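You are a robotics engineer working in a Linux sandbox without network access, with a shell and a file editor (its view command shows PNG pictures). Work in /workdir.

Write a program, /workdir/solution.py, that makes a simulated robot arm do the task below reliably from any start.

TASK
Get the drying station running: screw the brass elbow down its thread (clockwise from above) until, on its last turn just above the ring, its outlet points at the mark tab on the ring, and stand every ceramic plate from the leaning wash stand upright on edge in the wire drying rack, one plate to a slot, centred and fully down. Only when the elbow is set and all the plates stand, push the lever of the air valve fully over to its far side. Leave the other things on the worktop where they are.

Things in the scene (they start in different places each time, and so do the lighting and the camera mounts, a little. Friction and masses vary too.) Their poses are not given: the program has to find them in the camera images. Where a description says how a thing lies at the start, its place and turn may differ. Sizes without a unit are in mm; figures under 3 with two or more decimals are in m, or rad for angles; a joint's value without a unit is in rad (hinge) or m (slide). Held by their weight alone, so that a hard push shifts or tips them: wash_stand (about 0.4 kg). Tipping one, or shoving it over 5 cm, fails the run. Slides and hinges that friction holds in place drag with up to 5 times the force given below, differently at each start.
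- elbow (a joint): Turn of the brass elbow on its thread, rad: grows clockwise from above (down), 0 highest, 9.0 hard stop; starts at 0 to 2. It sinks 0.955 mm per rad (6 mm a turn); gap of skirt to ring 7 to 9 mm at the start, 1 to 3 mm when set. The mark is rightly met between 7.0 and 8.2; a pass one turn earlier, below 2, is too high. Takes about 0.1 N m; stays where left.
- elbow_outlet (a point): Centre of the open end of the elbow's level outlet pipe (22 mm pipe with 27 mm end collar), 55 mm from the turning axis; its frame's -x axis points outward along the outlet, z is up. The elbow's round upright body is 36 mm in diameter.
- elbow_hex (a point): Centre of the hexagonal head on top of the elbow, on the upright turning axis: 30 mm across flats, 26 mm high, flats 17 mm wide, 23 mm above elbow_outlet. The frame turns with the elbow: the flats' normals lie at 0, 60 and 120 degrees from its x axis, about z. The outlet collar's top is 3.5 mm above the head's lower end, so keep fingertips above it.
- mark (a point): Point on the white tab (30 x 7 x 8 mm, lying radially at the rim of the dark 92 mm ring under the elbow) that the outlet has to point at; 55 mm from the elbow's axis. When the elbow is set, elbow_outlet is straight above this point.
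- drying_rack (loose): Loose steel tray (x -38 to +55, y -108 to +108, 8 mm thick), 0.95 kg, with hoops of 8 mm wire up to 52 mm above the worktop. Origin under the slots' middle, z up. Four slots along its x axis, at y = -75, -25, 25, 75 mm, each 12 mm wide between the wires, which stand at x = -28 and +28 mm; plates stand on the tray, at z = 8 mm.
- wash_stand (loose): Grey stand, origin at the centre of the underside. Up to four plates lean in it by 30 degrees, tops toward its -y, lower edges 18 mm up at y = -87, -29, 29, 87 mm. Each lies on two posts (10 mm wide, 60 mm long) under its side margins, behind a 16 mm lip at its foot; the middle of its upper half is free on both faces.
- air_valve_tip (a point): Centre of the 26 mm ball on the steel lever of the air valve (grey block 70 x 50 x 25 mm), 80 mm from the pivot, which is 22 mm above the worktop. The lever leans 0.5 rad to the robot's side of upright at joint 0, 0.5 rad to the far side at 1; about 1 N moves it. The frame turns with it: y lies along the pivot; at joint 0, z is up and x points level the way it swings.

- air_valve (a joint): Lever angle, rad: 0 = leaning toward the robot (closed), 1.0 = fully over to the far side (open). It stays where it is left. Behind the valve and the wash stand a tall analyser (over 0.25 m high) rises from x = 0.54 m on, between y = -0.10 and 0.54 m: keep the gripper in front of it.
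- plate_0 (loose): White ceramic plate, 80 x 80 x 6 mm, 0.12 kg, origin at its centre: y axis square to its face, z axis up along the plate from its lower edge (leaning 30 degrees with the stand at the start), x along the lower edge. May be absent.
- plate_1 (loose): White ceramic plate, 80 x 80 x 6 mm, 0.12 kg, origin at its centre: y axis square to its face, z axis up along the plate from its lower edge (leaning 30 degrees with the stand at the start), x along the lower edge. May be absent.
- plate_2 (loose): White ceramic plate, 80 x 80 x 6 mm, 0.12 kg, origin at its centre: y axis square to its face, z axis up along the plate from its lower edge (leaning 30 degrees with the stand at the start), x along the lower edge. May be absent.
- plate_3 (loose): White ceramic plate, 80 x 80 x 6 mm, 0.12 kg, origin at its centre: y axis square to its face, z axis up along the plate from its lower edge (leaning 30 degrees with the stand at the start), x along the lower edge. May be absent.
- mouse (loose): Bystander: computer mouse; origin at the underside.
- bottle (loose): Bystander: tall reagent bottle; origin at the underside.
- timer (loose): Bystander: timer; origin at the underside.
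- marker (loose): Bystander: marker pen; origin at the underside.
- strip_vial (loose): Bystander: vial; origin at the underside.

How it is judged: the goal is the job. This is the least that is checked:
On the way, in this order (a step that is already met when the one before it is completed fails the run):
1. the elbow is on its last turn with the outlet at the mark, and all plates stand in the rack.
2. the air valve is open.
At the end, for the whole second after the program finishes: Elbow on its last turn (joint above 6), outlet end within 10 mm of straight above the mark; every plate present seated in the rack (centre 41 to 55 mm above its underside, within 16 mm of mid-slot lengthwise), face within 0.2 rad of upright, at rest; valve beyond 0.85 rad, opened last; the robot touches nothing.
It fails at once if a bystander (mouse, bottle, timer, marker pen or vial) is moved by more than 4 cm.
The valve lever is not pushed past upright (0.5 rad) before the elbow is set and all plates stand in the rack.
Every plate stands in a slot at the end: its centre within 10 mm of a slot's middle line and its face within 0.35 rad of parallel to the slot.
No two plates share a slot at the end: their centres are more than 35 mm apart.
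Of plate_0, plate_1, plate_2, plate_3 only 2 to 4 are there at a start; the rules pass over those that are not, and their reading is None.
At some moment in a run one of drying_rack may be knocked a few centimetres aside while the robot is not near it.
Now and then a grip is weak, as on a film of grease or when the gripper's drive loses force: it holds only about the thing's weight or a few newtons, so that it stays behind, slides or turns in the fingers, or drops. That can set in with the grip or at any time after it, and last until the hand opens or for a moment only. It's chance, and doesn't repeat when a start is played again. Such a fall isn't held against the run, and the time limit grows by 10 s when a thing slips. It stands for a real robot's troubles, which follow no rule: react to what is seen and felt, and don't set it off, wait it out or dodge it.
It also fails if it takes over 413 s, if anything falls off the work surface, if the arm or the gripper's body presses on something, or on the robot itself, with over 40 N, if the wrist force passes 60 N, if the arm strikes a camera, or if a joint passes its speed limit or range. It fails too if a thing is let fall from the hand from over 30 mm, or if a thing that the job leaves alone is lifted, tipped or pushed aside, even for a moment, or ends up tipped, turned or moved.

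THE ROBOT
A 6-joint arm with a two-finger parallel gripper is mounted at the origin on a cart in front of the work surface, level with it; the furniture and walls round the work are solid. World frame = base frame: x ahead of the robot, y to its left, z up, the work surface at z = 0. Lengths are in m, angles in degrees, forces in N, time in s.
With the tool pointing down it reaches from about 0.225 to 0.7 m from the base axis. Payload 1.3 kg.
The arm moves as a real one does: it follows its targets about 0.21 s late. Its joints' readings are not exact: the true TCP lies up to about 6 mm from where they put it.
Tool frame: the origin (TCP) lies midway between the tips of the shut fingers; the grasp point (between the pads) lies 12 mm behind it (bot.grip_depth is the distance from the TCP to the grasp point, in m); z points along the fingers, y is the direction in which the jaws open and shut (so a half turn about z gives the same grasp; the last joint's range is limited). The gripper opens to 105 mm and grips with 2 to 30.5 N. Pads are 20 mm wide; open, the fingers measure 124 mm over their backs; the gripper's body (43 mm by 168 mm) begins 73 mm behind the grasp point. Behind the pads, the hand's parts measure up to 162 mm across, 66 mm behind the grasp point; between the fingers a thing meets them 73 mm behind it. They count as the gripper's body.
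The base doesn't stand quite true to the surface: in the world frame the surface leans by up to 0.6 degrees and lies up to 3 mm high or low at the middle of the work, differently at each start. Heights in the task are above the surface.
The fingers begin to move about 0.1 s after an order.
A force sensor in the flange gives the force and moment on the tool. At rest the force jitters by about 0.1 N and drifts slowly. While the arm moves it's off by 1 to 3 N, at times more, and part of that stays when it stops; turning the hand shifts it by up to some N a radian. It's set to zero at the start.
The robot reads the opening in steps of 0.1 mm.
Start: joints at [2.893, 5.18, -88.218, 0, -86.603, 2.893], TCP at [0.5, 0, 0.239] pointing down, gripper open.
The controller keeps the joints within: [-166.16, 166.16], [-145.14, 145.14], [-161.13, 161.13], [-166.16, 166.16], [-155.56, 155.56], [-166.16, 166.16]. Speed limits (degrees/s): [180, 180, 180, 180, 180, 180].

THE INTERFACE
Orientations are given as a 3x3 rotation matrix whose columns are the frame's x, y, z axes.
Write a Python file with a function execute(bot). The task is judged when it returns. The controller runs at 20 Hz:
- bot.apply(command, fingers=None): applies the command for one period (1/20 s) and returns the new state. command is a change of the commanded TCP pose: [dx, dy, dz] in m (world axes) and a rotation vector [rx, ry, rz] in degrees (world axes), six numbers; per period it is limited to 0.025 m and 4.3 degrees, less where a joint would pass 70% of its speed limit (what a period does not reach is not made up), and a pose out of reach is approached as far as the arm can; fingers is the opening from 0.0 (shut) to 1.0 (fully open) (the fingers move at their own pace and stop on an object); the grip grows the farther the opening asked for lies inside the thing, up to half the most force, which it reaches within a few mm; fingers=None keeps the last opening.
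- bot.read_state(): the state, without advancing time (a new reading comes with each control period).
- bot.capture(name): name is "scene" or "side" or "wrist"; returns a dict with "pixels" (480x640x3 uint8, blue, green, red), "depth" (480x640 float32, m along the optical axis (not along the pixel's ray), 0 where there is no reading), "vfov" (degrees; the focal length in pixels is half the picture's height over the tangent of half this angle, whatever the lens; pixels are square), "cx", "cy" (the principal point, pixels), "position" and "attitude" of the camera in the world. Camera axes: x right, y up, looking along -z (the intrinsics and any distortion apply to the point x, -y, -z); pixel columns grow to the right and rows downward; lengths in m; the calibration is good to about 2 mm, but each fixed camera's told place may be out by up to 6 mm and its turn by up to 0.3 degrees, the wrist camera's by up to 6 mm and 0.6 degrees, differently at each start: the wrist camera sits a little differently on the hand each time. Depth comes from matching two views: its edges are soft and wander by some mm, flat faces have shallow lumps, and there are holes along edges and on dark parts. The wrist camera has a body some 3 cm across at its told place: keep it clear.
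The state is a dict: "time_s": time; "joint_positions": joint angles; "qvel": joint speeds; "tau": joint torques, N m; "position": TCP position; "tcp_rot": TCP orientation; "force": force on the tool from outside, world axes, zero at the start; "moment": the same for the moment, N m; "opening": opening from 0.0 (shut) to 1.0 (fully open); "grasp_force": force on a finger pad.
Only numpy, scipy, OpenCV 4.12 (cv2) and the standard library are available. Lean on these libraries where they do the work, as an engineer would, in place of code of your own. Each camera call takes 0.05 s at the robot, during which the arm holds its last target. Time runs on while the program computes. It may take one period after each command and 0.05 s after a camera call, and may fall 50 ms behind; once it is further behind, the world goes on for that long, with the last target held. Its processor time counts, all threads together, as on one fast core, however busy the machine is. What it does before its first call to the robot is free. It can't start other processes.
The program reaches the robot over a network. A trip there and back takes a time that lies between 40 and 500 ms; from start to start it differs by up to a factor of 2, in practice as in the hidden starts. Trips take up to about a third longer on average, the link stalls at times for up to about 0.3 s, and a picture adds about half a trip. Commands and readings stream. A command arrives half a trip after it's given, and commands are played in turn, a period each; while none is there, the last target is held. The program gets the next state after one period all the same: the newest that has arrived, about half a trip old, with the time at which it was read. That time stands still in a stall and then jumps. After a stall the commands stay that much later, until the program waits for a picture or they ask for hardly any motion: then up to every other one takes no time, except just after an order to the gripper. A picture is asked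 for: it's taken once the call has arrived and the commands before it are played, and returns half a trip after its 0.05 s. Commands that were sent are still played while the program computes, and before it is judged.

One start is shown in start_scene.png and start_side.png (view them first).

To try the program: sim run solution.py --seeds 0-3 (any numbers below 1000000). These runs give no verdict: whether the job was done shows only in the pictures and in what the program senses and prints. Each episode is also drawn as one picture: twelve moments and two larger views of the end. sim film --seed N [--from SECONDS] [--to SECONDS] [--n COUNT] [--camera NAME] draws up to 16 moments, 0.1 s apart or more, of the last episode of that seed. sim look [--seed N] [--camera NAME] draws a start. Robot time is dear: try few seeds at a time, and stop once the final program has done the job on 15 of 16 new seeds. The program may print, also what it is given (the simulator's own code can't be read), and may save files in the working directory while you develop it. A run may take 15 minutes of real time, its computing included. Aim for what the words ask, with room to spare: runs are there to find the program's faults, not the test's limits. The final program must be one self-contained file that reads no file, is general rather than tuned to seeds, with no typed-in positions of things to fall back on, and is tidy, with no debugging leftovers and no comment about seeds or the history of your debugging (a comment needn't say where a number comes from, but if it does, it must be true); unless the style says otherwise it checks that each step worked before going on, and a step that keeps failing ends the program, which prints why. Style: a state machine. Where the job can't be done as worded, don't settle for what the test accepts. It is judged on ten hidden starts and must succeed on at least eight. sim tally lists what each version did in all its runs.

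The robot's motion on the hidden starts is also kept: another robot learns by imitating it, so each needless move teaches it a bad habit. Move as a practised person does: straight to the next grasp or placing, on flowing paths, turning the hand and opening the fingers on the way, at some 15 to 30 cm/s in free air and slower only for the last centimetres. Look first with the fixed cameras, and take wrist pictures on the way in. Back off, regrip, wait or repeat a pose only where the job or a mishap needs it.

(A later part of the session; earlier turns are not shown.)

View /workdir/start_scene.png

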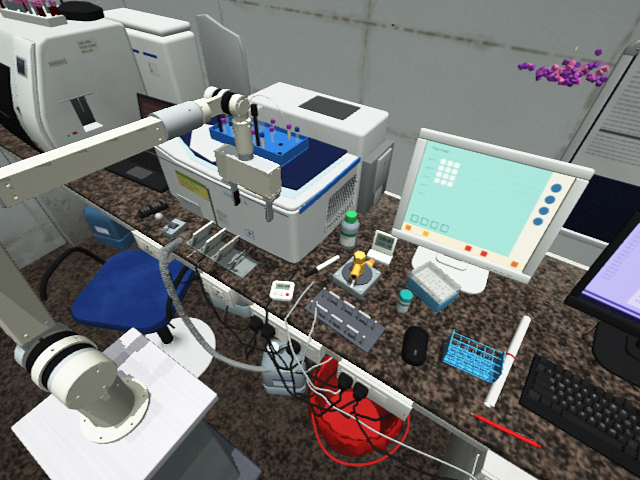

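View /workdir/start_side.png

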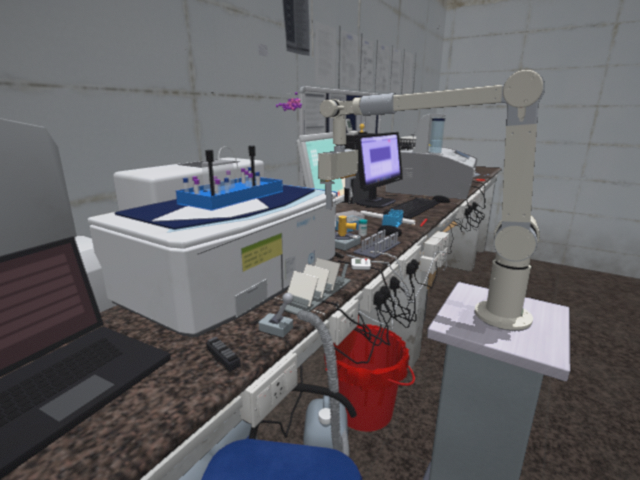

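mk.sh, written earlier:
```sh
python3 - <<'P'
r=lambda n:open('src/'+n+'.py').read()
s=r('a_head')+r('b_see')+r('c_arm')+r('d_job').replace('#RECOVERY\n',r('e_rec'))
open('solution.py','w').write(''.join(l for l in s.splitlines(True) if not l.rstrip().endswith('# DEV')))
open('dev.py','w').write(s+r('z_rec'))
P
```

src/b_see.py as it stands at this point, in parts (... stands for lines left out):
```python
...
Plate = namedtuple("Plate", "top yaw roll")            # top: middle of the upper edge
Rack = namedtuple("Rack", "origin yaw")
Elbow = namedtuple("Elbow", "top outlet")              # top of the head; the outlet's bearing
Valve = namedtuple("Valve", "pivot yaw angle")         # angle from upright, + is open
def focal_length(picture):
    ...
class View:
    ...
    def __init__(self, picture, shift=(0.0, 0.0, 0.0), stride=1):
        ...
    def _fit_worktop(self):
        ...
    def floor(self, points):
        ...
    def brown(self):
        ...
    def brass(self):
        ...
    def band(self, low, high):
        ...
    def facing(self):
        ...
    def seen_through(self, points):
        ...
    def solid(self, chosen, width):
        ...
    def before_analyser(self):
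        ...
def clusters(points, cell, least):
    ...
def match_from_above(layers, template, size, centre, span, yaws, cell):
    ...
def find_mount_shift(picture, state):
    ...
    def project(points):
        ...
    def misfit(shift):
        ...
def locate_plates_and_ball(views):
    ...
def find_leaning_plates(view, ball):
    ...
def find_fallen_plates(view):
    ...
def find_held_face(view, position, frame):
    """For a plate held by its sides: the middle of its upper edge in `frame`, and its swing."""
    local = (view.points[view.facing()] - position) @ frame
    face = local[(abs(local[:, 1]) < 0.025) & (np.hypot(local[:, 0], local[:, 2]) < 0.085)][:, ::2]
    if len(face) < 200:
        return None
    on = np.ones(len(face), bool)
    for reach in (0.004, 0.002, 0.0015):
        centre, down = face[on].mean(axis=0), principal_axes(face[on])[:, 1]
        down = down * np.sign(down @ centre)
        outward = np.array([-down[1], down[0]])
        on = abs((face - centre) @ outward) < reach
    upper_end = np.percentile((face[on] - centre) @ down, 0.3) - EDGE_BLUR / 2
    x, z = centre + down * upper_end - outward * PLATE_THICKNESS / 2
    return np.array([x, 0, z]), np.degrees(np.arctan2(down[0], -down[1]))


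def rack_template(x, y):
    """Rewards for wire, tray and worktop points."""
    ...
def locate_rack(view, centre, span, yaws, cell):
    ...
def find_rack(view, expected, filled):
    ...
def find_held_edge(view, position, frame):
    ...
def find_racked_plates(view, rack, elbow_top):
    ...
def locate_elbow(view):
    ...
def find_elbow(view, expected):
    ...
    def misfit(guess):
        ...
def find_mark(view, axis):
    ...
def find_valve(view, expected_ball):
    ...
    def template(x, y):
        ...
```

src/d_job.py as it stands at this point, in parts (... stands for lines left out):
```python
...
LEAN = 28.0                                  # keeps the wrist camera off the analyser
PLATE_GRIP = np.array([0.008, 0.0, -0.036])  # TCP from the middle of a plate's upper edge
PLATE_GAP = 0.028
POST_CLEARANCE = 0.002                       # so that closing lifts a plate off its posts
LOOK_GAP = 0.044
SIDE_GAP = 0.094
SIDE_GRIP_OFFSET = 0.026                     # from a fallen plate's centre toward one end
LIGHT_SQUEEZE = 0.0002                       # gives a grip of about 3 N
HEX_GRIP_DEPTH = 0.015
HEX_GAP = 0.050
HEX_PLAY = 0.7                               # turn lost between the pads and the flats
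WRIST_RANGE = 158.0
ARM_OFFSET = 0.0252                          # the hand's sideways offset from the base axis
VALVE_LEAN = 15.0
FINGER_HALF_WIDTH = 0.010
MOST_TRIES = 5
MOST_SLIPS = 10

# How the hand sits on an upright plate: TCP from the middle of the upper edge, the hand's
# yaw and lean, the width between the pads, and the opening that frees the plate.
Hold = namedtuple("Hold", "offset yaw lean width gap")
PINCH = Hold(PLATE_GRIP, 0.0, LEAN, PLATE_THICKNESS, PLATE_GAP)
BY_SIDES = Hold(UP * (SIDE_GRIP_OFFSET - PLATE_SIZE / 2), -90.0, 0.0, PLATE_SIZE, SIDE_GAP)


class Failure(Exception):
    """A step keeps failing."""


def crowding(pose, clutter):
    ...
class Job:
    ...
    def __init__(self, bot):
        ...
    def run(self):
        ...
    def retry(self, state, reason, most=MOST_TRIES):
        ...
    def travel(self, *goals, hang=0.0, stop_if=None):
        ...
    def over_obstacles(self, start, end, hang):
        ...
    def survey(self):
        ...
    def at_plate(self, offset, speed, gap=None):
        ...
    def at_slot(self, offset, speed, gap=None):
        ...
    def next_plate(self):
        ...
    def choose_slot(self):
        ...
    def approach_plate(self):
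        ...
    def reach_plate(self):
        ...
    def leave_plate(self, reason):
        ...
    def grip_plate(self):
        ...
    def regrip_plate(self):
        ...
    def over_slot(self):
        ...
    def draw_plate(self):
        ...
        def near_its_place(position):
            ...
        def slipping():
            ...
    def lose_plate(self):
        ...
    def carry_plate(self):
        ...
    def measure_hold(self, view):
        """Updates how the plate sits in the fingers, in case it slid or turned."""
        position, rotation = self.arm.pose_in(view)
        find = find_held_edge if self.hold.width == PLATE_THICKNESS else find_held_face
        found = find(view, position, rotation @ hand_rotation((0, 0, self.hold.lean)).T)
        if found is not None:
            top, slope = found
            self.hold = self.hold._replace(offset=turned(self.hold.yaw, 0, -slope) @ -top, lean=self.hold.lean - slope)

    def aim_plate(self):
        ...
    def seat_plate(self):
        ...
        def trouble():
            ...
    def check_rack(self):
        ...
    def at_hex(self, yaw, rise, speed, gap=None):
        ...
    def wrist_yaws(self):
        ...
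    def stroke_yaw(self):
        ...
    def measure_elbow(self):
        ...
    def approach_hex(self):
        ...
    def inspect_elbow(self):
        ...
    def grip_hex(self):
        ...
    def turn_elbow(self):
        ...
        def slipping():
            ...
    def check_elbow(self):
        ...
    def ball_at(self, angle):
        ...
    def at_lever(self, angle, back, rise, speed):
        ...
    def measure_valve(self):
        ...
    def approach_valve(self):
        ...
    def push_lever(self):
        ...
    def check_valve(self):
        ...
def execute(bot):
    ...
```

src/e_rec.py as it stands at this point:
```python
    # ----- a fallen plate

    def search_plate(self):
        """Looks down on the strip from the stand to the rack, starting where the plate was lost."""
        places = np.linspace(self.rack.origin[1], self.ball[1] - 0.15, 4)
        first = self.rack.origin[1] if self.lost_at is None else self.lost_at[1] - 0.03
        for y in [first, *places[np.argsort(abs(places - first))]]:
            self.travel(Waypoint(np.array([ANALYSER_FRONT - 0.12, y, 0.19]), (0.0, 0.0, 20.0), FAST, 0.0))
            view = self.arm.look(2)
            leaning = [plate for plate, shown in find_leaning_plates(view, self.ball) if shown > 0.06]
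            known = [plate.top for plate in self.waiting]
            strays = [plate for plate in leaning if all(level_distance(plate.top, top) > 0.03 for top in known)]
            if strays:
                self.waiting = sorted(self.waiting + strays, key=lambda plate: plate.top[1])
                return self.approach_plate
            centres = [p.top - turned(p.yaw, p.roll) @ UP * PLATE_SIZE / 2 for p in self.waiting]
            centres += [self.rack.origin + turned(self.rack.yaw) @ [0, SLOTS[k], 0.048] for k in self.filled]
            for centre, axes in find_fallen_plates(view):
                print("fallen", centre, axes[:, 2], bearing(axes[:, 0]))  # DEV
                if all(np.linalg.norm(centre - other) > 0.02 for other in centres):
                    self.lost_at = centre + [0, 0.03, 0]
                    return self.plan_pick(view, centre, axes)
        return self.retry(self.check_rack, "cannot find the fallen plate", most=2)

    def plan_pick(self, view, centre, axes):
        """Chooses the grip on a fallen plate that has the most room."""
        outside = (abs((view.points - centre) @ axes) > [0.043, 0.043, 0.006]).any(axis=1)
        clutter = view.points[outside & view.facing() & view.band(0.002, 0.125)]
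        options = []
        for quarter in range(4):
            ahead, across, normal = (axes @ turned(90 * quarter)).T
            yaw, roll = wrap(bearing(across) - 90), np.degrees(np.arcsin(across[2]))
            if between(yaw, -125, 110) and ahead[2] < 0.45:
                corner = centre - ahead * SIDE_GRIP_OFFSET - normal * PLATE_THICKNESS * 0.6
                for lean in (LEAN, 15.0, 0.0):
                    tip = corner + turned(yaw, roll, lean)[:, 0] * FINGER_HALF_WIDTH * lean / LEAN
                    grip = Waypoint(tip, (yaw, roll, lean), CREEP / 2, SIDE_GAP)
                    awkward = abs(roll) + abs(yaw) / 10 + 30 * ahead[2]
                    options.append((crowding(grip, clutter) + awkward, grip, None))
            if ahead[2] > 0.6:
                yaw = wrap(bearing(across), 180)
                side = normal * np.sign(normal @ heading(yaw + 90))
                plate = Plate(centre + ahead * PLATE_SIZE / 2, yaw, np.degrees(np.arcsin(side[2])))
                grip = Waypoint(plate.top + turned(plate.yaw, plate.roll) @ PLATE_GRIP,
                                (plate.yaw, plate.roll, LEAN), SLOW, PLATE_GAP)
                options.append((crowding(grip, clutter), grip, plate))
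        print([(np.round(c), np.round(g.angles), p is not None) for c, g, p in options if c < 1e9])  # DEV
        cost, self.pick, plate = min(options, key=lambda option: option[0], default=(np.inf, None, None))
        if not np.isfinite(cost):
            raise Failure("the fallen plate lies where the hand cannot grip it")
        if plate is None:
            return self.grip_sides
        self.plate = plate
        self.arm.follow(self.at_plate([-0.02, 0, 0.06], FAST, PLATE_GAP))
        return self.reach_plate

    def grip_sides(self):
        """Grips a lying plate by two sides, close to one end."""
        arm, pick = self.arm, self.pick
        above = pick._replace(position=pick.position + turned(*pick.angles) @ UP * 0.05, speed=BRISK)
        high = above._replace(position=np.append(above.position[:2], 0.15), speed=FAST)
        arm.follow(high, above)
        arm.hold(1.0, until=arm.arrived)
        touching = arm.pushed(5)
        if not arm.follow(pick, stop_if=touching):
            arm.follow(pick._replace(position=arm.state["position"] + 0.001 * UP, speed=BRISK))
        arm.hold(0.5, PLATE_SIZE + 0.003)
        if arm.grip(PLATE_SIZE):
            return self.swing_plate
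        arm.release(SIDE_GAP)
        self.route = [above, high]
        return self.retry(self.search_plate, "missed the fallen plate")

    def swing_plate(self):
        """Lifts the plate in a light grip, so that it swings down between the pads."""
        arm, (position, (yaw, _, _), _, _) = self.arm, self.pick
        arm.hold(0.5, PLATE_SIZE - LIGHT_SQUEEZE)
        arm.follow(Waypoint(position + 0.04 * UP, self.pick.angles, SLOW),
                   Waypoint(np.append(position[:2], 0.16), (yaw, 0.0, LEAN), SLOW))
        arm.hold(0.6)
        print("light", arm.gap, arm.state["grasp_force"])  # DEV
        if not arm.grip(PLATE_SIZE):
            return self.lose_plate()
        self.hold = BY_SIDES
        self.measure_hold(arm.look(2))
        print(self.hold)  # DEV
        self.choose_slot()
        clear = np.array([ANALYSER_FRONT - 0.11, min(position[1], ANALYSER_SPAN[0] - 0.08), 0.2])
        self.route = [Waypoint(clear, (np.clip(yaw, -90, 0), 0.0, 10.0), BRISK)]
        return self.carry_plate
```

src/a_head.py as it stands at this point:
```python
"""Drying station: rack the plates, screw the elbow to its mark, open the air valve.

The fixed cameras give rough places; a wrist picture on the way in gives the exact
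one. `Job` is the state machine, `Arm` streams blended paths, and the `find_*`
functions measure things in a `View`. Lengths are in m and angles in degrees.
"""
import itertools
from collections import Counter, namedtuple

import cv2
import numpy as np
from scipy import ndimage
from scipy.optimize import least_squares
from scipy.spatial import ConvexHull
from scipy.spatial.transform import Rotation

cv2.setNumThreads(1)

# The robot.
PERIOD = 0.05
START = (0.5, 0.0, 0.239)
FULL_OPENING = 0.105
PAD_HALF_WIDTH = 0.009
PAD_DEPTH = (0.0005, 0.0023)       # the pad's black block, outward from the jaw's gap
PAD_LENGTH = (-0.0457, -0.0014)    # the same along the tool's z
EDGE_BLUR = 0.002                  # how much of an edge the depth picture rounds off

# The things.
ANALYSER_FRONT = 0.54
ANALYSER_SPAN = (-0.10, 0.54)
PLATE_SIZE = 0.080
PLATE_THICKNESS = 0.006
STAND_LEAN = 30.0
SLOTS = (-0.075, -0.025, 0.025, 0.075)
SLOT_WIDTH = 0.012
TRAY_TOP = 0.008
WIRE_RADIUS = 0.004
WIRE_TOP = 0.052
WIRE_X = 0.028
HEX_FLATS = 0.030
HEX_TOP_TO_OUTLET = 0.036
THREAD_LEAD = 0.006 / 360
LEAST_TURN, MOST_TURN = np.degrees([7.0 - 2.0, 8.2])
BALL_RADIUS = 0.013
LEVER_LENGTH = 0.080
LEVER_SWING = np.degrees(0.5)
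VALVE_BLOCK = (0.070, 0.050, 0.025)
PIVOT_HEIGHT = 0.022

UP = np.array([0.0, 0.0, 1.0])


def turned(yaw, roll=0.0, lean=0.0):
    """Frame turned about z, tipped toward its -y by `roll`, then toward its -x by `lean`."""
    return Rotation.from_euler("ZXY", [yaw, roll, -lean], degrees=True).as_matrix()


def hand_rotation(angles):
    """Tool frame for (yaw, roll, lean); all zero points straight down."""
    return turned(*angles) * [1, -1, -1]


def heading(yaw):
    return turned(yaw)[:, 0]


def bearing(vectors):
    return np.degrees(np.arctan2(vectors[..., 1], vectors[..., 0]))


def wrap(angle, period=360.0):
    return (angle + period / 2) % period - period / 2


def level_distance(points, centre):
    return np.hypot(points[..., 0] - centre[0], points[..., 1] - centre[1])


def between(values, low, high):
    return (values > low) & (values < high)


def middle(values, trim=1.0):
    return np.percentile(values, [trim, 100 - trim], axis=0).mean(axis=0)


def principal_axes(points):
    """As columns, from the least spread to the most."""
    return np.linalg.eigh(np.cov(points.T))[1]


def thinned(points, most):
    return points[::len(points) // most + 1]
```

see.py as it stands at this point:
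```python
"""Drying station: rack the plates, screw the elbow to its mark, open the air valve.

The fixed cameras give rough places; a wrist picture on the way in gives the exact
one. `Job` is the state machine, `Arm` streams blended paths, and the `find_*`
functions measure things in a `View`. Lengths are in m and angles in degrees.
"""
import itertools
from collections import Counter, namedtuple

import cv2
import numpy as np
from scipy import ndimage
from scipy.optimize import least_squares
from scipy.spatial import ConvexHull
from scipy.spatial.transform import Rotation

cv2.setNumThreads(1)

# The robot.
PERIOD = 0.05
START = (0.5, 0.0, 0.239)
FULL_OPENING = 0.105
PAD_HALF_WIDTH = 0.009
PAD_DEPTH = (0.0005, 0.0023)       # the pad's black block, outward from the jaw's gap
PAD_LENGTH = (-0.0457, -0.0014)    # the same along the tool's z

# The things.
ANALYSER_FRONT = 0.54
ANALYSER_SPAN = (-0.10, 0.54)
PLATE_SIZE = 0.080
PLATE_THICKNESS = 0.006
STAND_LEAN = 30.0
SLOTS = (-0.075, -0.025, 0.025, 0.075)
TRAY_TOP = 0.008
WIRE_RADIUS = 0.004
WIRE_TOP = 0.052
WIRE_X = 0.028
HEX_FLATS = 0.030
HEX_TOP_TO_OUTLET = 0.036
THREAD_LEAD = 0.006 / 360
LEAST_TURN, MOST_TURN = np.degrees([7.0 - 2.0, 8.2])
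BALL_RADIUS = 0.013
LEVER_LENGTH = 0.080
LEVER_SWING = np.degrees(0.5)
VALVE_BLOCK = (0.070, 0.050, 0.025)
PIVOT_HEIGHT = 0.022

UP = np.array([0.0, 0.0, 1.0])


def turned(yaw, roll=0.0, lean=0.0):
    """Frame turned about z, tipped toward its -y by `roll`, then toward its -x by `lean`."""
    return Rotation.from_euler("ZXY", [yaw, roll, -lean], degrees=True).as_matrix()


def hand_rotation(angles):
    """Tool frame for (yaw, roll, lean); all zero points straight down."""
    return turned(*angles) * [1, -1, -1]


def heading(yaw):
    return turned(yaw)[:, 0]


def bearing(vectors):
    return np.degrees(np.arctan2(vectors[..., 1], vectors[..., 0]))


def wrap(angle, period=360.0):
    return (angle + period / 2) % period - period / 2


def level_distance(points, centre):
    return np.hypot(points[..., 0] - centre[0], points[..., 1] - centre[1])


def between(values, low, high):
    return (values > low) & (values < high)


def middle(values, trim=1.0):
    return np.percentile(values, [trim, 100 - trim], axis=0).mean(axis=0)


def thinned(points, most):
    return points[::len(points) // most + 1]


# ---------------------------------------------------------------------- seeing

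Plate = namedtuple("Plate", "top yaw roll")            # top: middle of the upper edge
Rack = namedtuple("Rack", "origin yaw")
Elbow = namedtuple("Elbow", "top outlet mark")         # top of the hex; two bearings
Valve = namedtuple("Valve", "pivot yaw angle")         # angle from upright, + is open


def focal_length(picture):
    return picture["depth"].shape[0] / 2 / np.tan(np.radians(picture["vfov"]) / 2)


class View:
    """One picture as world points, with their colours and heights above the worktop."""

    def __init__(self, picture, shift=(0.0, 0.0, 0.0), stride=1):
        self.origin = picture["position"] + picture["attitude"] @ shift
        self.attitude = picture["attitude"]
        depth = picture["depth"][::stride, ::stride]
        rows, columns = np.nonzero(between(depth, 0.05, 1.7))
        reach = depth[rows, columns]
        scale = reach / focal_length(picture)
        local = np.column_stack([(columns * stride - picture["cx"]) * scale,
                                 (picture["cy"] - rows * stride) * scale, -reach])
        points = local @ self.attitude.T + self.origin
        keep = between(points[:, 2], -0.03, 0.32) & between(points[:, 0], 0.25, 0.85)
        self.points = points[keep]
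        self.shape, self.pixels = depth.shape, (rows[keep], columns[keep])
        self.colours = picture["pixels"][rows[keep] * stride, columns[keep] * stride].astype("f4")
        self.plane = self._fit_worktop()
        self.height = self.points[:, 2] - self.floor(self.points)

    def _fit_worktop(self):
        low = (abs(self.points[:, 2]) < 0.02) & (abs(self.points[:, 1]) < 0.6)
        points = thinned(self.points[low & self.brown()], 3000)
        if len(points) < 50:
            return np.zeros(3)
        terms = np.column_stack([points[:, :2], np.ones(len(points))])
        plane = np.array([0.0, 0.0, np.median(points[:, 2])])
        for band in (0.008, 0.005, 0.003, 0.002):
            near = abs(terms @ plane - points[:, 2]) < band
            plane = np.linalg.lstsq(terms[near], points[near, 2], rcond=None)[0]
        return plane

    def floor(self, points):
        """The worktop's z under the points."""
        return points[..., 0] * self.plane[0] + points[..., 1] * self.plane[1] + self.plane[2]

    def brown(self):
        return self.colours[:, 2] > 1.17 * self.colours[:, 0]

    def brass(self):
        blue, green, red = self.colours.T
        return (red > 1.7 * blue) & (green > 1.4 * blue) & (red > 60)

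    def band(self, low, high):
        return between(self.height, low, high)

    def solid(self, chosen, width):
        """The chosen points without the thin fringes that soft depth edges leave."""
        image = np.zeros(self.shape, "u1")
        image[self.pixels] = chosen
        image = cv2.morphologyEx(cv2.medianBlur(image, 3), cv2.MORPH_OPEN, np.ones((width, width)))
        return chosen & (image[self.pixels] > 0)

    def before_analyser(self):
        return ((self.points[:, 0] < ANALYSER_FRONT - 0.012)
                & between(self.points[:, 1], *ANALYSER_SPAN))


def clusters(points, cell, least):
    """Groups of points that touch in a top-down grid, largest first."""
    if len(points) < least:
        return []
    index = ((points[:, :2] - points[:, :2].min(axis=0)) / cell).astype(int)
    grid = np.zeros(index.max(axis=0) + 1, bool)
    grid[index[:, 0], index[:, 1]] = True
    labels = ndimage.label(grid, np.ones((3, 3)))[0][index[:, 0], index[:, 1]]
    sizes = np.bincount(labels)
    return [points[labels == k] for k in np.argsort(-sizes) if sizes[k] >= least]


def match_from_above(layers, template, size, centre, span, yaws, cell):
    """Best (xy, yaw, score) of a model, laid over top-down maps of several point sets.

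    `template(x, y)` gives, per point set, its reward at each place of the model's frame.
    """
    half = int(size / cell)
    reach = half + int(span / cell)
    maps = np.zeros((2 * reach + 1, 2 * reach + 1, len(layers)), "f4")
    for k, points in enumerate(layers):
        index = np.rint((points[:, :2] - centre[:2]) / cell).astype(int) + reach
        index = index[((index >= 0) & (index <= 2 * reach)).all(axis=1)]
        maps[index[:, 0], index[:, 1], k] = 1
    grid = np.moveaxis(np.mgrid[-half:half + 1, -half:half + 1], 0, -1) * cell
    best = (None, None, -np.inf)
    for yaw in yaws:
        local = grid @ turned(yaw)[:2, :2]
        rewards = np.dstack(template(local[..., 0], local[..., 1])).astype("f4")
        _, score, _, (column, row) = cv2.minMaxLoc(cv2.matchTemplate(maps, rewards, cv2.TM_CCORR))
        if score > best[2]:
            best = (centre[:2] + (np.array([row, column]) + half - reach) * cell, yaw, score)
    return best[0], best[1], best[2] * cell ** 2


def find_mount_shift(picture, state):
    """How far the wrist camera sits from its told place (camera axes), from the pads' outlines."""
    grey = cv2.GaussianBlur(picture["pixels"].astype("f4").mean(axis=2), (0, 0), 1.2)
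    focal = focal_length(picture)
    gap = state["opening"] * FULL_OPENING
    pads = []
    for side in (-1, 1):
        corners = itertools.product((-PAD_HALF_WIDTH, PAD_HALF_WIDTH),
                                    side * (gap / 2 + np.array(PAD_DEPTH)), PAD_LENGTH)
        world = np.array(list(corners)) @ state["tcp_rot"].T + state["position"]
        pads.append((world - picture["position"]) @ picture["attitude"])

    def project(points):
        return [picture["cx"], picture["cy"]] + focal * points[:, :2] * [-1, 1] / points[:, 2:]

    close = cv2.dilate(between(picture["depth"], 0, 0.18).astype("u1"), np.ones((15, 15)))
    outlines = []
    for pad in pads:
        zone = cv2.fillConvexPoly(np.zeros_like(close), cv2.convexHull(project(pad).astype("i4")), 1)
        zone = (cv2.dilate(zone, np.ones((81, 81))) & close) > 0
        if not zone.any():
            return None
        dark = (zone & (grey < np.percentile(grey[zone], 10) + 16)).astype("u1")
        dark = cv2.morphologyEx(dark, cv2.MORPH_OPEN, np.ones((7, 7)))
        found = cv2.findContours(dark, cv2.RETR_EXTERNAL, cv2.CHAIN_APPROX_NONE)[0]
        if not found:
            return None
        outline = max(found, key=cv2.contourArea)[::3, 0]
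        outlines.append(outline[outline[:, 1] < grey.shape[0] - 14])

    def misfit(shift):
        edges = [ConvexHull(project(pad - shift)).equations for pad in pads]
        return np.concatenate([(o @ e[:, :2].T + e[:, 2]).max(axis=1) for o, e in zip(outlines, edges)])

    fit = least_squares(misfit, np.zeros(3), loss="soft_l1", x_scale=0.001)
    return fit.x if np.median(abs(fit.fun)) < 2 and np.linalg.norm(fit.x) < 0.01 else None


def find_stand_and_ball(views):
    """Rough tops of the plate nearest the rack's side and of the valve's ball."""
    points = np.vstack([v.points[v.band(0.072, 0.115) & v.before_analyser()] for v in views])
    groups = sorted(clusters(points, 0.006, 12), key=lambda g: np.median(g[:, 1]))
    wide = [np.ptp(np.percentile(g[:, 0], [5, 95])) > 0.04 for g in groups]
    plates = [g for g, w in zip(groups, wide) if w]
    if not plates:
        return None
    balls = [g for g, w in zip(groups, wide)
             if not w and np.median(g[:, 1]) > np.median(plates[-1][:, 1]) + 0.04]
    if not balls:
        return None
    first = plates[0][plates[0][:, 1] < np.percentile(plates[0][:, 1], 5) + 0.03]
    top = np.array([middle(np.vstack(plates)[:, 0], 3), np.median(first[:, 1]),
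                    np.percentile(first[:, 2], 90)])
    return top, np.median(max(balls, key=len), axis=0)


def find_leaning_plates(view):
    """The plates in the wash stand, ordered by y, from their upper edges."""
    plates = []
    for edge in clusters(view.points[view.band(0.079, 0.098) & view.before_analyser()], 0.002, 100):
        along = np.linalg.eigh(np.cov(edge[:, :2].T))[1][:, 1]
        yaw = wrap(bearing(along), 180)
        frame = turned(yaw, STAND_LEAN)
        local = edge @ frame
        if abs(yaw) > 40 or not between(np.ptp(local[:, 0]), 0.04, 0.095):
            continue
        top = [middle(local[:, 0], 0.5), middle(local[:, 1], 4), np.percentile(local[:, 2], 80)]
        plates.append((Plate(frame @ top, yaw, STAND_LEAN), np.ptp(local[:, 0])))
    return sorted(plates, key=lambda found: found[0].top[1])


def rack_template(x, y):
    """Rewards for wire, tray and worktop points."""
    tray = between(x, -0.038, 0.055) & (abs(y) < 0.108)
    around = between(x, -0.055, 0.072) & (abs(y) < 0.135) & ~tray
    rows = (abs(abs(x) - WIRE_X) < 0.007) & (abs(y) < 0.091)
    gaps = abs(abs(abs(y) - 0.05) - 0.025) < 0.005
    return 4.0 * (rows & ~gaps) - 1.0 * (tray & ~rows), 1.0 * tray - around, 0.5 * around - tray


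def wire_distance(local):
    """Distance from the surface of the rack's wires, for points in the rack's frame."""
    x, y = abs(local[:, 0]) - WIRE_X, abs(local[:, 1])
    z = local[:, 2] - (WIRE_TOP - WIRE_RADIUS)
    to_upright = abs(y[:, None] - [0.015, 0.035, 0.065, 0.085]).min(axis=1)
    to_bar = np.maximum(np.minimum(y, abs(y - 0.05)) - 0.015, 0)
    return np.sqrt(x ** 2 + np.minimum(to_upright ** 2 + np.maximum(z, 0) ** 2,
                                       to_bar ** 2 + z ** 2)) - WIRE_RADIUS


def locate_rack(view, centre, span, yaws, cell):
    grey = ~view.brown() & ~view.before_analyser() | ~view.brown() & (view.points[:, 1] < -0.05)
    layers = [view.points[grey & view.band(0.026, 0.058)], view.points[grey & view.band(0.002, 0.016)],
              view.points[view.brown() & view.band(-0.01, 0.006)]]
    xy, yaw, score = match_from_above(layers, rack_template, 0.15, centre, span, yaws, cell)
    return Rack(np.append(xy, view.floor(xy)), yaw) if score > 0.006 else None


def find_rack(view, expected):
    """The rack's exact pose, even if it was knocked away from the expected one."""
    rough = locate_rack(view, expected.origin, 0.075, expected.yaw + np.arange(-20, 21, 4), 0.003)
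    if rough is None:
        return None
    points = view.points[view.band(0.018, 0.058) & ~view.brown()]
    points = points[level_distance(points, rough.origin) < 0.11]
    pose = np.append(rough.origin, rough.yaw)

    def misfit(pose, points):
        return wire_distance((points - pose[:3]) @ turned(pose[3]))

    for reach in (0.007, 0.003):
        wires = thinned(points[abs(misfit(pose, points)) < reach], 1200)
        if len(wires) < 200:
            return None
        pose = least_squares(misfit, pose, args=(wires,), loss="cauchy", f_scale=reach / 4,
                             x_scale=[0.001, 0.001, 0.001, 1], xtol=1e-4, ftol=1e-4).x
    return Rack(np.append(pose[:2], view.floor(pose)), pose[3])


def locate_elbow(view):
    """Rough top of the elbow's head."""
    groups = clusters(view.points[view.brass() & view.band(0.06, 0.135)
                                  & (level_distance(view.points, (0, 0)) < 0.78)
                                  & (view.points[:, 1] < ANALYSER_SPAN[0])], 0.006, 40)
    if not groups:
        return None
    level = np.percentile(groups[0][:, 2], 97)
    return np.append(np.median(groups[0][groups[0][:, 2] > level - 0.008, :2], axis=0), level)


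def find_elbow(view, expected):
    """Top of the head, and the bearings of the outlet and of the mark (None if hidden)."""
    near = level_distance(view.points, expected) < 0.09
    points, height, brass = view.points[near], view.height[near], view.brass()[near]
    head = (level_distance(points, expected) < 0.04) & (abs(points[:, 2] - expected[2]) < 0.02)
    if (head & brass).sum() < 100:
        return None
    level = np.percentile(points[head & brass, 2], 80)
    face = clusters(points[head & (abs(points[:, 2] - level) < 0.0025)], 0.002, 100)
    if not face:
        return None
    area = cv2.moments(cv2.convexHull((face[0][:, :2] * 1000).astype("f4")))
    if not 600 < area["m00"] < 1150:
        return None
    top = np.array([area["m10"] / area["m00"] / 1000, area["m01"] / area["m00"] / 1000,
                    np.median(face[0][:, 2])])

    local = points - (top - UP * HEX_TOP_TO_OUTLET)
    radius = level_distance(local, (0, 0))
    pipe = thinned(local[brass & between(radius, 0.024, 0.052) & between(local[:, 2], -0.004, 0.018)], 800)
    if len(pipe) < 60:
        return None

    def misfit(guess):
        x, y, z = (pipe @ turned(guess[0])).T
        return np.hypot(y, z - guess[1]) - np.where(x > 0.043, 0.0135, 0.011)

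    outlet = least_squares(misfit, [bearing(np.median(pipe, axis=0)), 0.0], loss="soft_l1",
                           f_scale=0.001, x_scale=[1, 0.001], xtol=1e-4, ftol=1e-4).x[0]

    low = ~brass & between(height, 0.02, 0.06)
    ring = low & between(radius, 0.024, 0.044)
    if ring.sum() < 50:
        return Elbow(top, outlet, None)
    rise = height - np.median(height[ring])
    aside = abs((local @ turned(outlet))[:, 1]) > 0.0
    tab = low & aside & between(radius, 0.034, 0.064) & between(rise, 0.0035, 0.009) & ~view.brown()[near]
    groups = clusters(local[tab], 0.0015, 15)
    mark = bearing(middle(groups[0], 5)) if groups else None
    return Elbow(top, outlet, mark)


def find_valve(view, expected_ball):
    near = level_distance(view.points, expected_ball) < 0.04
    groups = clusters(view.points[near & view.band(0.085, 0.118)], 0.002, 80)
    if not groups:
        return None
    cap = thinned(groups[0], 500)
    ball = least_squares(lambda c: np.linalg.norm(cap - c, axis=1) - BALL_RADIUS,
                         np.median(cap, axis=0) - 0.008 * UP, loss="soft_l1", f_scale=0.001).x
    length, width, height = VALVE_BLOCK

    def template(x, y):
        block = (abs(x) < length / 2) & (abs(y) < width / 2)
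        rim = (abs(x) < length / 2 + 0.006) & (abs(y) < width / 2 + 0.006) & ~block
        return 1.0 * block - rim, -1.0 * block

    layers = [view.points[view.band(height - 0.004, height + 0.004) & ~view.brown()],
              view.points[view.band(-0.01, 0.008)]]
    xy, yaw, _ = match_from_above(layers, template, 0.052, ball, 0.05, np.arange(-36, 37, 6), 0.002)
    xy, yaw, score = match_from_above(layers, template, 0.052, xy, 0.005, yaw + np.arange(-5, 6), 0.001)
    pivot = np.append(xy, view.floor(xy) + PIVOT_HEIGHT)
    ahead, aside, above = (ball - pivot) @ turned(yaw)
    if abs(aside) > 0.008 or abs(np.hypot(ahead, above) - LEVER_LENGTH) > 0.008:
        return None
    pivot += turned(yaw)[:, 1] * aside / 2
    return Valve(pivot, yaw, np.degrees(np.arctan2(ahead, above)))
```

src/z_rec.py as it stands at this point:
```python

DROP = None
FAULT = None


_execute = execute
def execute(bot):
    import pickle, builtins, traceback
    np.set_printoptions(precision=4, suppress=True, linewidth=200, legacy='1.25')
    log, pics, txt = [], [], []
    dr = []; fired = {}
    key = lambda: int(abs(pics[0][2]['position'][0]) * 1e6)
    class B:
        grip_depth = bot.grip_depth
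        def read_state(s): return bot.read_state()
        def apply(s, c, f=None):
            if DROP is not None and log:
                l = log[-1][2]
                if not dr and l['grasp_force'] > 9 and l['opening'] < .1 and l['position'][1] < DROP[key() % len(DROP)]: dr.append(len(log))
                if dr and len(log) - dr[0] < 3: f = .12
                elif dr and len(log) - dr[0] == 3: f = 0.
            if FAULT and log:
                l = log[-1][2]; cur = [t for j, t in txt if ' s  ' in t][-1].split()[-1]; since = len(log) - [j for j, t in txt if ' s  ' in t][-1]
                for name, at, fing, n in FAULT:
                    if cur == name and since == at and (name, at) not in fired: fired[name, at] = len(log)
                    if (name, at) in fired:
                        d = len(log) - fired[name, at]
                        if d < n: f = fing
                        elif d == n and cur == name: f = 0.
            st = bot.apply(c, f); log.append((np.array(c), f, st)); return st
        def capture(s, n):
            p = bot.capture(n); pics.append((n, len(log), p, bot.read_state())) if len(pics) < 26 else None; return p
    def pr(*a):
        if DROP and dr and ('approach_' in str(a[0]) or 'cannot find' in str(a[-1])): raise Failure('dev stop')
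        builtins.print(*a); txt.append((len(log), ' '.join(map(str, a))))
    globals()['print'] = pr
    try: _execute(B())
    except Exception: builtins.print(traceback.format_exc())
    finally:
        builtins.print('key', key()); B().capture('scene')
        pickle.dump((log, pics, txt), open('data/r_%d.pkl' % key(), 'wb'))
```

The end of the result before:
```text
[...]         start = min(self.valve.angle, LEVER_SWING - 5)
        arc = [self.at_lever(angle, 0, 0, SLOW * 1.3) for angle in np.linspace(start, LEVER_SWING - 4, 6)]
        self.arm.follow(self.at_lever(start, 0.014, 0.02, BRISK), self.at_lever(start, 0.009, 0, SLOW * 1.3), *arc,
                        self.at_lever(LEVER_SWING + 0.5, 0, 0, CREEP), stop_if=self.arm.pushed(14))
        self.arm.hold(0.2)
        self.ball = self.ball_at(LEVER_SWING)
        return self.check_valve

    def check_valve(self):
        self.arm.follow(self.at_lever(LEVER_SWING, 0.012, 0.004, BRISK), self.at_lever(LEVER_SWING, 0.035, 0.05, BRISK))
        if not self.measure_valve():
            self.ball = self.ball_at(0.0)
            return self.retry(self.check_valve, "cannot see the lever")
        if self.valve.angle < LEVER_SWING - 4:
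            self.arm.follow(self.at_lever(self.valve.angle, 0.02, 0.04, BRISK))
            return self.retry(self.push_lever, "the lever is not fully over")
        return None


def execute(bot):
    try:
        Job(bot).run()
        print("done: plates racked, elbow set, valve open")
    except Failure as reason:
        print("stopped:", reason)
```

```bash
cd /workdir && python3 - <<'P'
import re
def sub(f,a,b):
    s=open(f).read(); assert a in s,(f,a); open(f,'w').write(s.replace(a,b))
sub('src/b_see.py','''        on = abs((face - centre) @ outward) < reach
    upper_end = np.percentile((face[on] - centre) @ down, 0.3) - EDGE_BLUR / 2
    x, z = centre + down * upper_end - outward * PLATE_THICKNESS / 2
''','''        on = abs((face - centre) @ outward) < reach
        if on.sum() < 100:
            return None
    upper_end, lower_end = np.percentile((face[on] - centre) @ down, [0.3, 99.7])
    if lower_end - upper_end < PLATE_SIZE / 3:
        return None
    x, z = centre + down * (upper_end - EDGE_BLUR / 2) - outward * PLATE_THICKNESS / 2
''')
sub('src/d_job.py','-90.0, 0.0, PLATE_SIZE, SIDE_GAP)','-90.0, SWING_LEAN, PLATE_SIZE, SIDE_GAP)')
sub('src/d_job.py','''HEX_GRIP_DEPTH =''','''SWING_LEAN = 6.0                             # leaves a hanging plate's face in the camera's view
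MOST_LEAN = 45.0
HEX_GRIP_DEPTH =''')
sub('src/d_job.py','''        if found is not None:
            top, slope = found
''','''        if found is not None and abs(self.hold.lean - found[1]) < MOST_LEAN:
            top, slope = found
''')
sub('src/e_rec.py','''        arm.follow(Waypoint(position + 0.04 * UP, self.pick.angles, SLOW),
                   Waypoint(np.append(position[:2], 0.16), (yaw, 0.0, LEAN), SLOW))
''','''        x = min(position[0], ANALYSER_FRONT - 0.11)
        arm.follow(Waypoint(position + 0.04 * UP, self.pick.angles, SLOW),
                   Waypoint(np.array([position[0], position[1], 0.13]), self.pick.angles, SLOW),
                   Waypoint(np.array([x, position[1], 0.18]), (yaw, 0.0, SWING_LEAN), SLOW))
''')
sub('src/e_rec.py','np.array([ANALYSER_FRONT - 0.11, min(position[1]','np.array([x, min(position[1]')
sub('src/a_head.py','WIRE_RADIUS = 0.004\n','')
sub('src/b_see.py','xy, yaw, score = match_from_above(layers, template, 0.052, xy','xy, yaw, _ = match_from_above(layers, template, 0.052, xy')
P
sh mk.sh; sed "s/^FAULT = None/FAULT = [('seat_plate',1,.12,4)]/" dev.py > drop.py; sim run drop.py --seeds 13 > run.log; cut -c1-260 run.log
```

```text
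seed 13: ran (58.92 s, 0.54 s of it while the program computed)
  peaks (forces smoothed over 0.04 s; joint_speed as a share of its limit): {'wrist_N': 17.53, 'joint_speed': 0.61}
  printed:
       0.0 s  survey
       0.0 s  approach_plate
    [(array([0.4747, 0.0737, 0.0892]), -5.2, 0.078), (array([0.4796, 0.1311, 0.0881]), -5.2, 0.048)]
       2.5 s  reach_plate
       3.5 s  grip_plate
       4.1 s  draw_plate
       6.0 s  aim_plate
    Rack(origin=array([ 0.4895, -0.2833,  0.004 ]), yaw=-13.480897805599689) True Hold(offset=array([ 0.0068,  0.    , -0.0356]), yaw=0.0, lean=28.11085346638789, width=0.006, gap=0.028) 2 15.240067541599274
       6.4 s  seat_plate
    [-1.1962  1.9917 -2.1667] [-0.0085  0.0275  0.0207] 0.0
              setback: the plate slipped out
       6.8 s  check_rack
    Rack(origin=array([ 0.4897, -0.284 ,  0.0032]), yaw=-13.680726126501073) {} [ 0.596  -0.2824  0.0445]
              setback: a plate is missing
       7.7 s  search_plate
    fallen [ 0.5027 -0.2746  0.0578] [0.0024 0.0121 0.9999] 46.06177048032514
    [(5.0, array([46., -0., 28.]), False), (5.0, array([46., -0., 15.]), False), (5.0, array([46., -0.,  0.]), False), (5.0, array([-44.,  -1.,  28.]), False), (5.0, array([-44.,  -1.,  15.]), False), (7.0, array([-44.,  -1.,   0.]), False)]
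       8.8 s  grip_sides
      15.9 s  swing_plate
    light 0.07988335237007424 2.4436835112283006
    Hold(offset=array([ 0.    , -0.0118, -0.0153]), yaw=-90.0, lean=9.20361508707978, width=0.08, gap=0.094)
      20.2 s  carry_plate
      22.5 s  aim_plate
    Rack(origin=array([ 0.4887, -0.2839,  0.0041]), yaw=-13.611278866703184) True Hold(offset=array([ 0.    , -0.0118, -0.0153]), yaw=-90.0, lean=9.007516734250801, width=0.08, gap=0.094) 2 15.232226992375217
      23.1 s  seat_plate
    [ 5.4738  3.2367 -1.9206] [-0.0001  0.0001  0.0035] 15.232354093459435
      25.4 s  approach_plate
    [(array([0.4797, 0.1308, 0.0898]), -5.5, 0.076)]
      28.2 s  reach_plate
      29.3 s  grip_plate
      29.9 s  draw_plate
      31.9 s  aim_plate
    Rack(origin=array([ 0.4898, -0.2838,  0.0047]), yaw=-13.63105226745239) True Hold(offset=array([ 0.0079,  0.    , -0.0354]), yaw=0.0, lean=28.109406670528966, width=0.006, gap=0.028) 3 15.24012565612793
      32.3 s  seat_plate
    [-1.0167  1.96   -2.7419] [-0.0001  0.0001  0.0029] 15.240157842636108
      34.5 s  check_rack
    Rack(origin=array([ 0.49  , -0.2837,  0.0041]), yaw=-13.62273710528701) {2: array([ 0.0006,  0.0006, -0.0005]), 3: array([-0.0009, -0.0014, -0.0011])} [ 0.5963 -0.2835  0.0453]
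      35.7 s  approach_hex
    Elbow(top=array([ 0.6302, -0.3244,  0.1192]), outlet=135.03422690606348) 365.3852267426236 129.64900016343987 False
      37.2 s  grip_hex
      38.7 s  turn_elbow
      41.7 s  grip_hex
      45.6 s  turn_elbow
      49.0 s  check_elbow
    Elbow(top=array([ 0.6297, -0.3233,  0.113 ]), outlet=130.3285227531056) 0.28168389459426635 130.04683885851134 False
      50.0 s  approach_valve
    Valve(pivot=array([0.479 , 0.3795, 0.0287]), yaw=8, angle=-25.469058536728642)
      53.9 s  push_lever
      56.1 s  check_valve
    Valve(pivot=array([0.4775, 0.3799, 0.028 ]), yaw=10, angle=28.260463207611544)
    done: plates racked, elbow set, valve open
    key 44428
seed 13 drawn, picture: /workdir/pics/film_54_13.png
1 run
```

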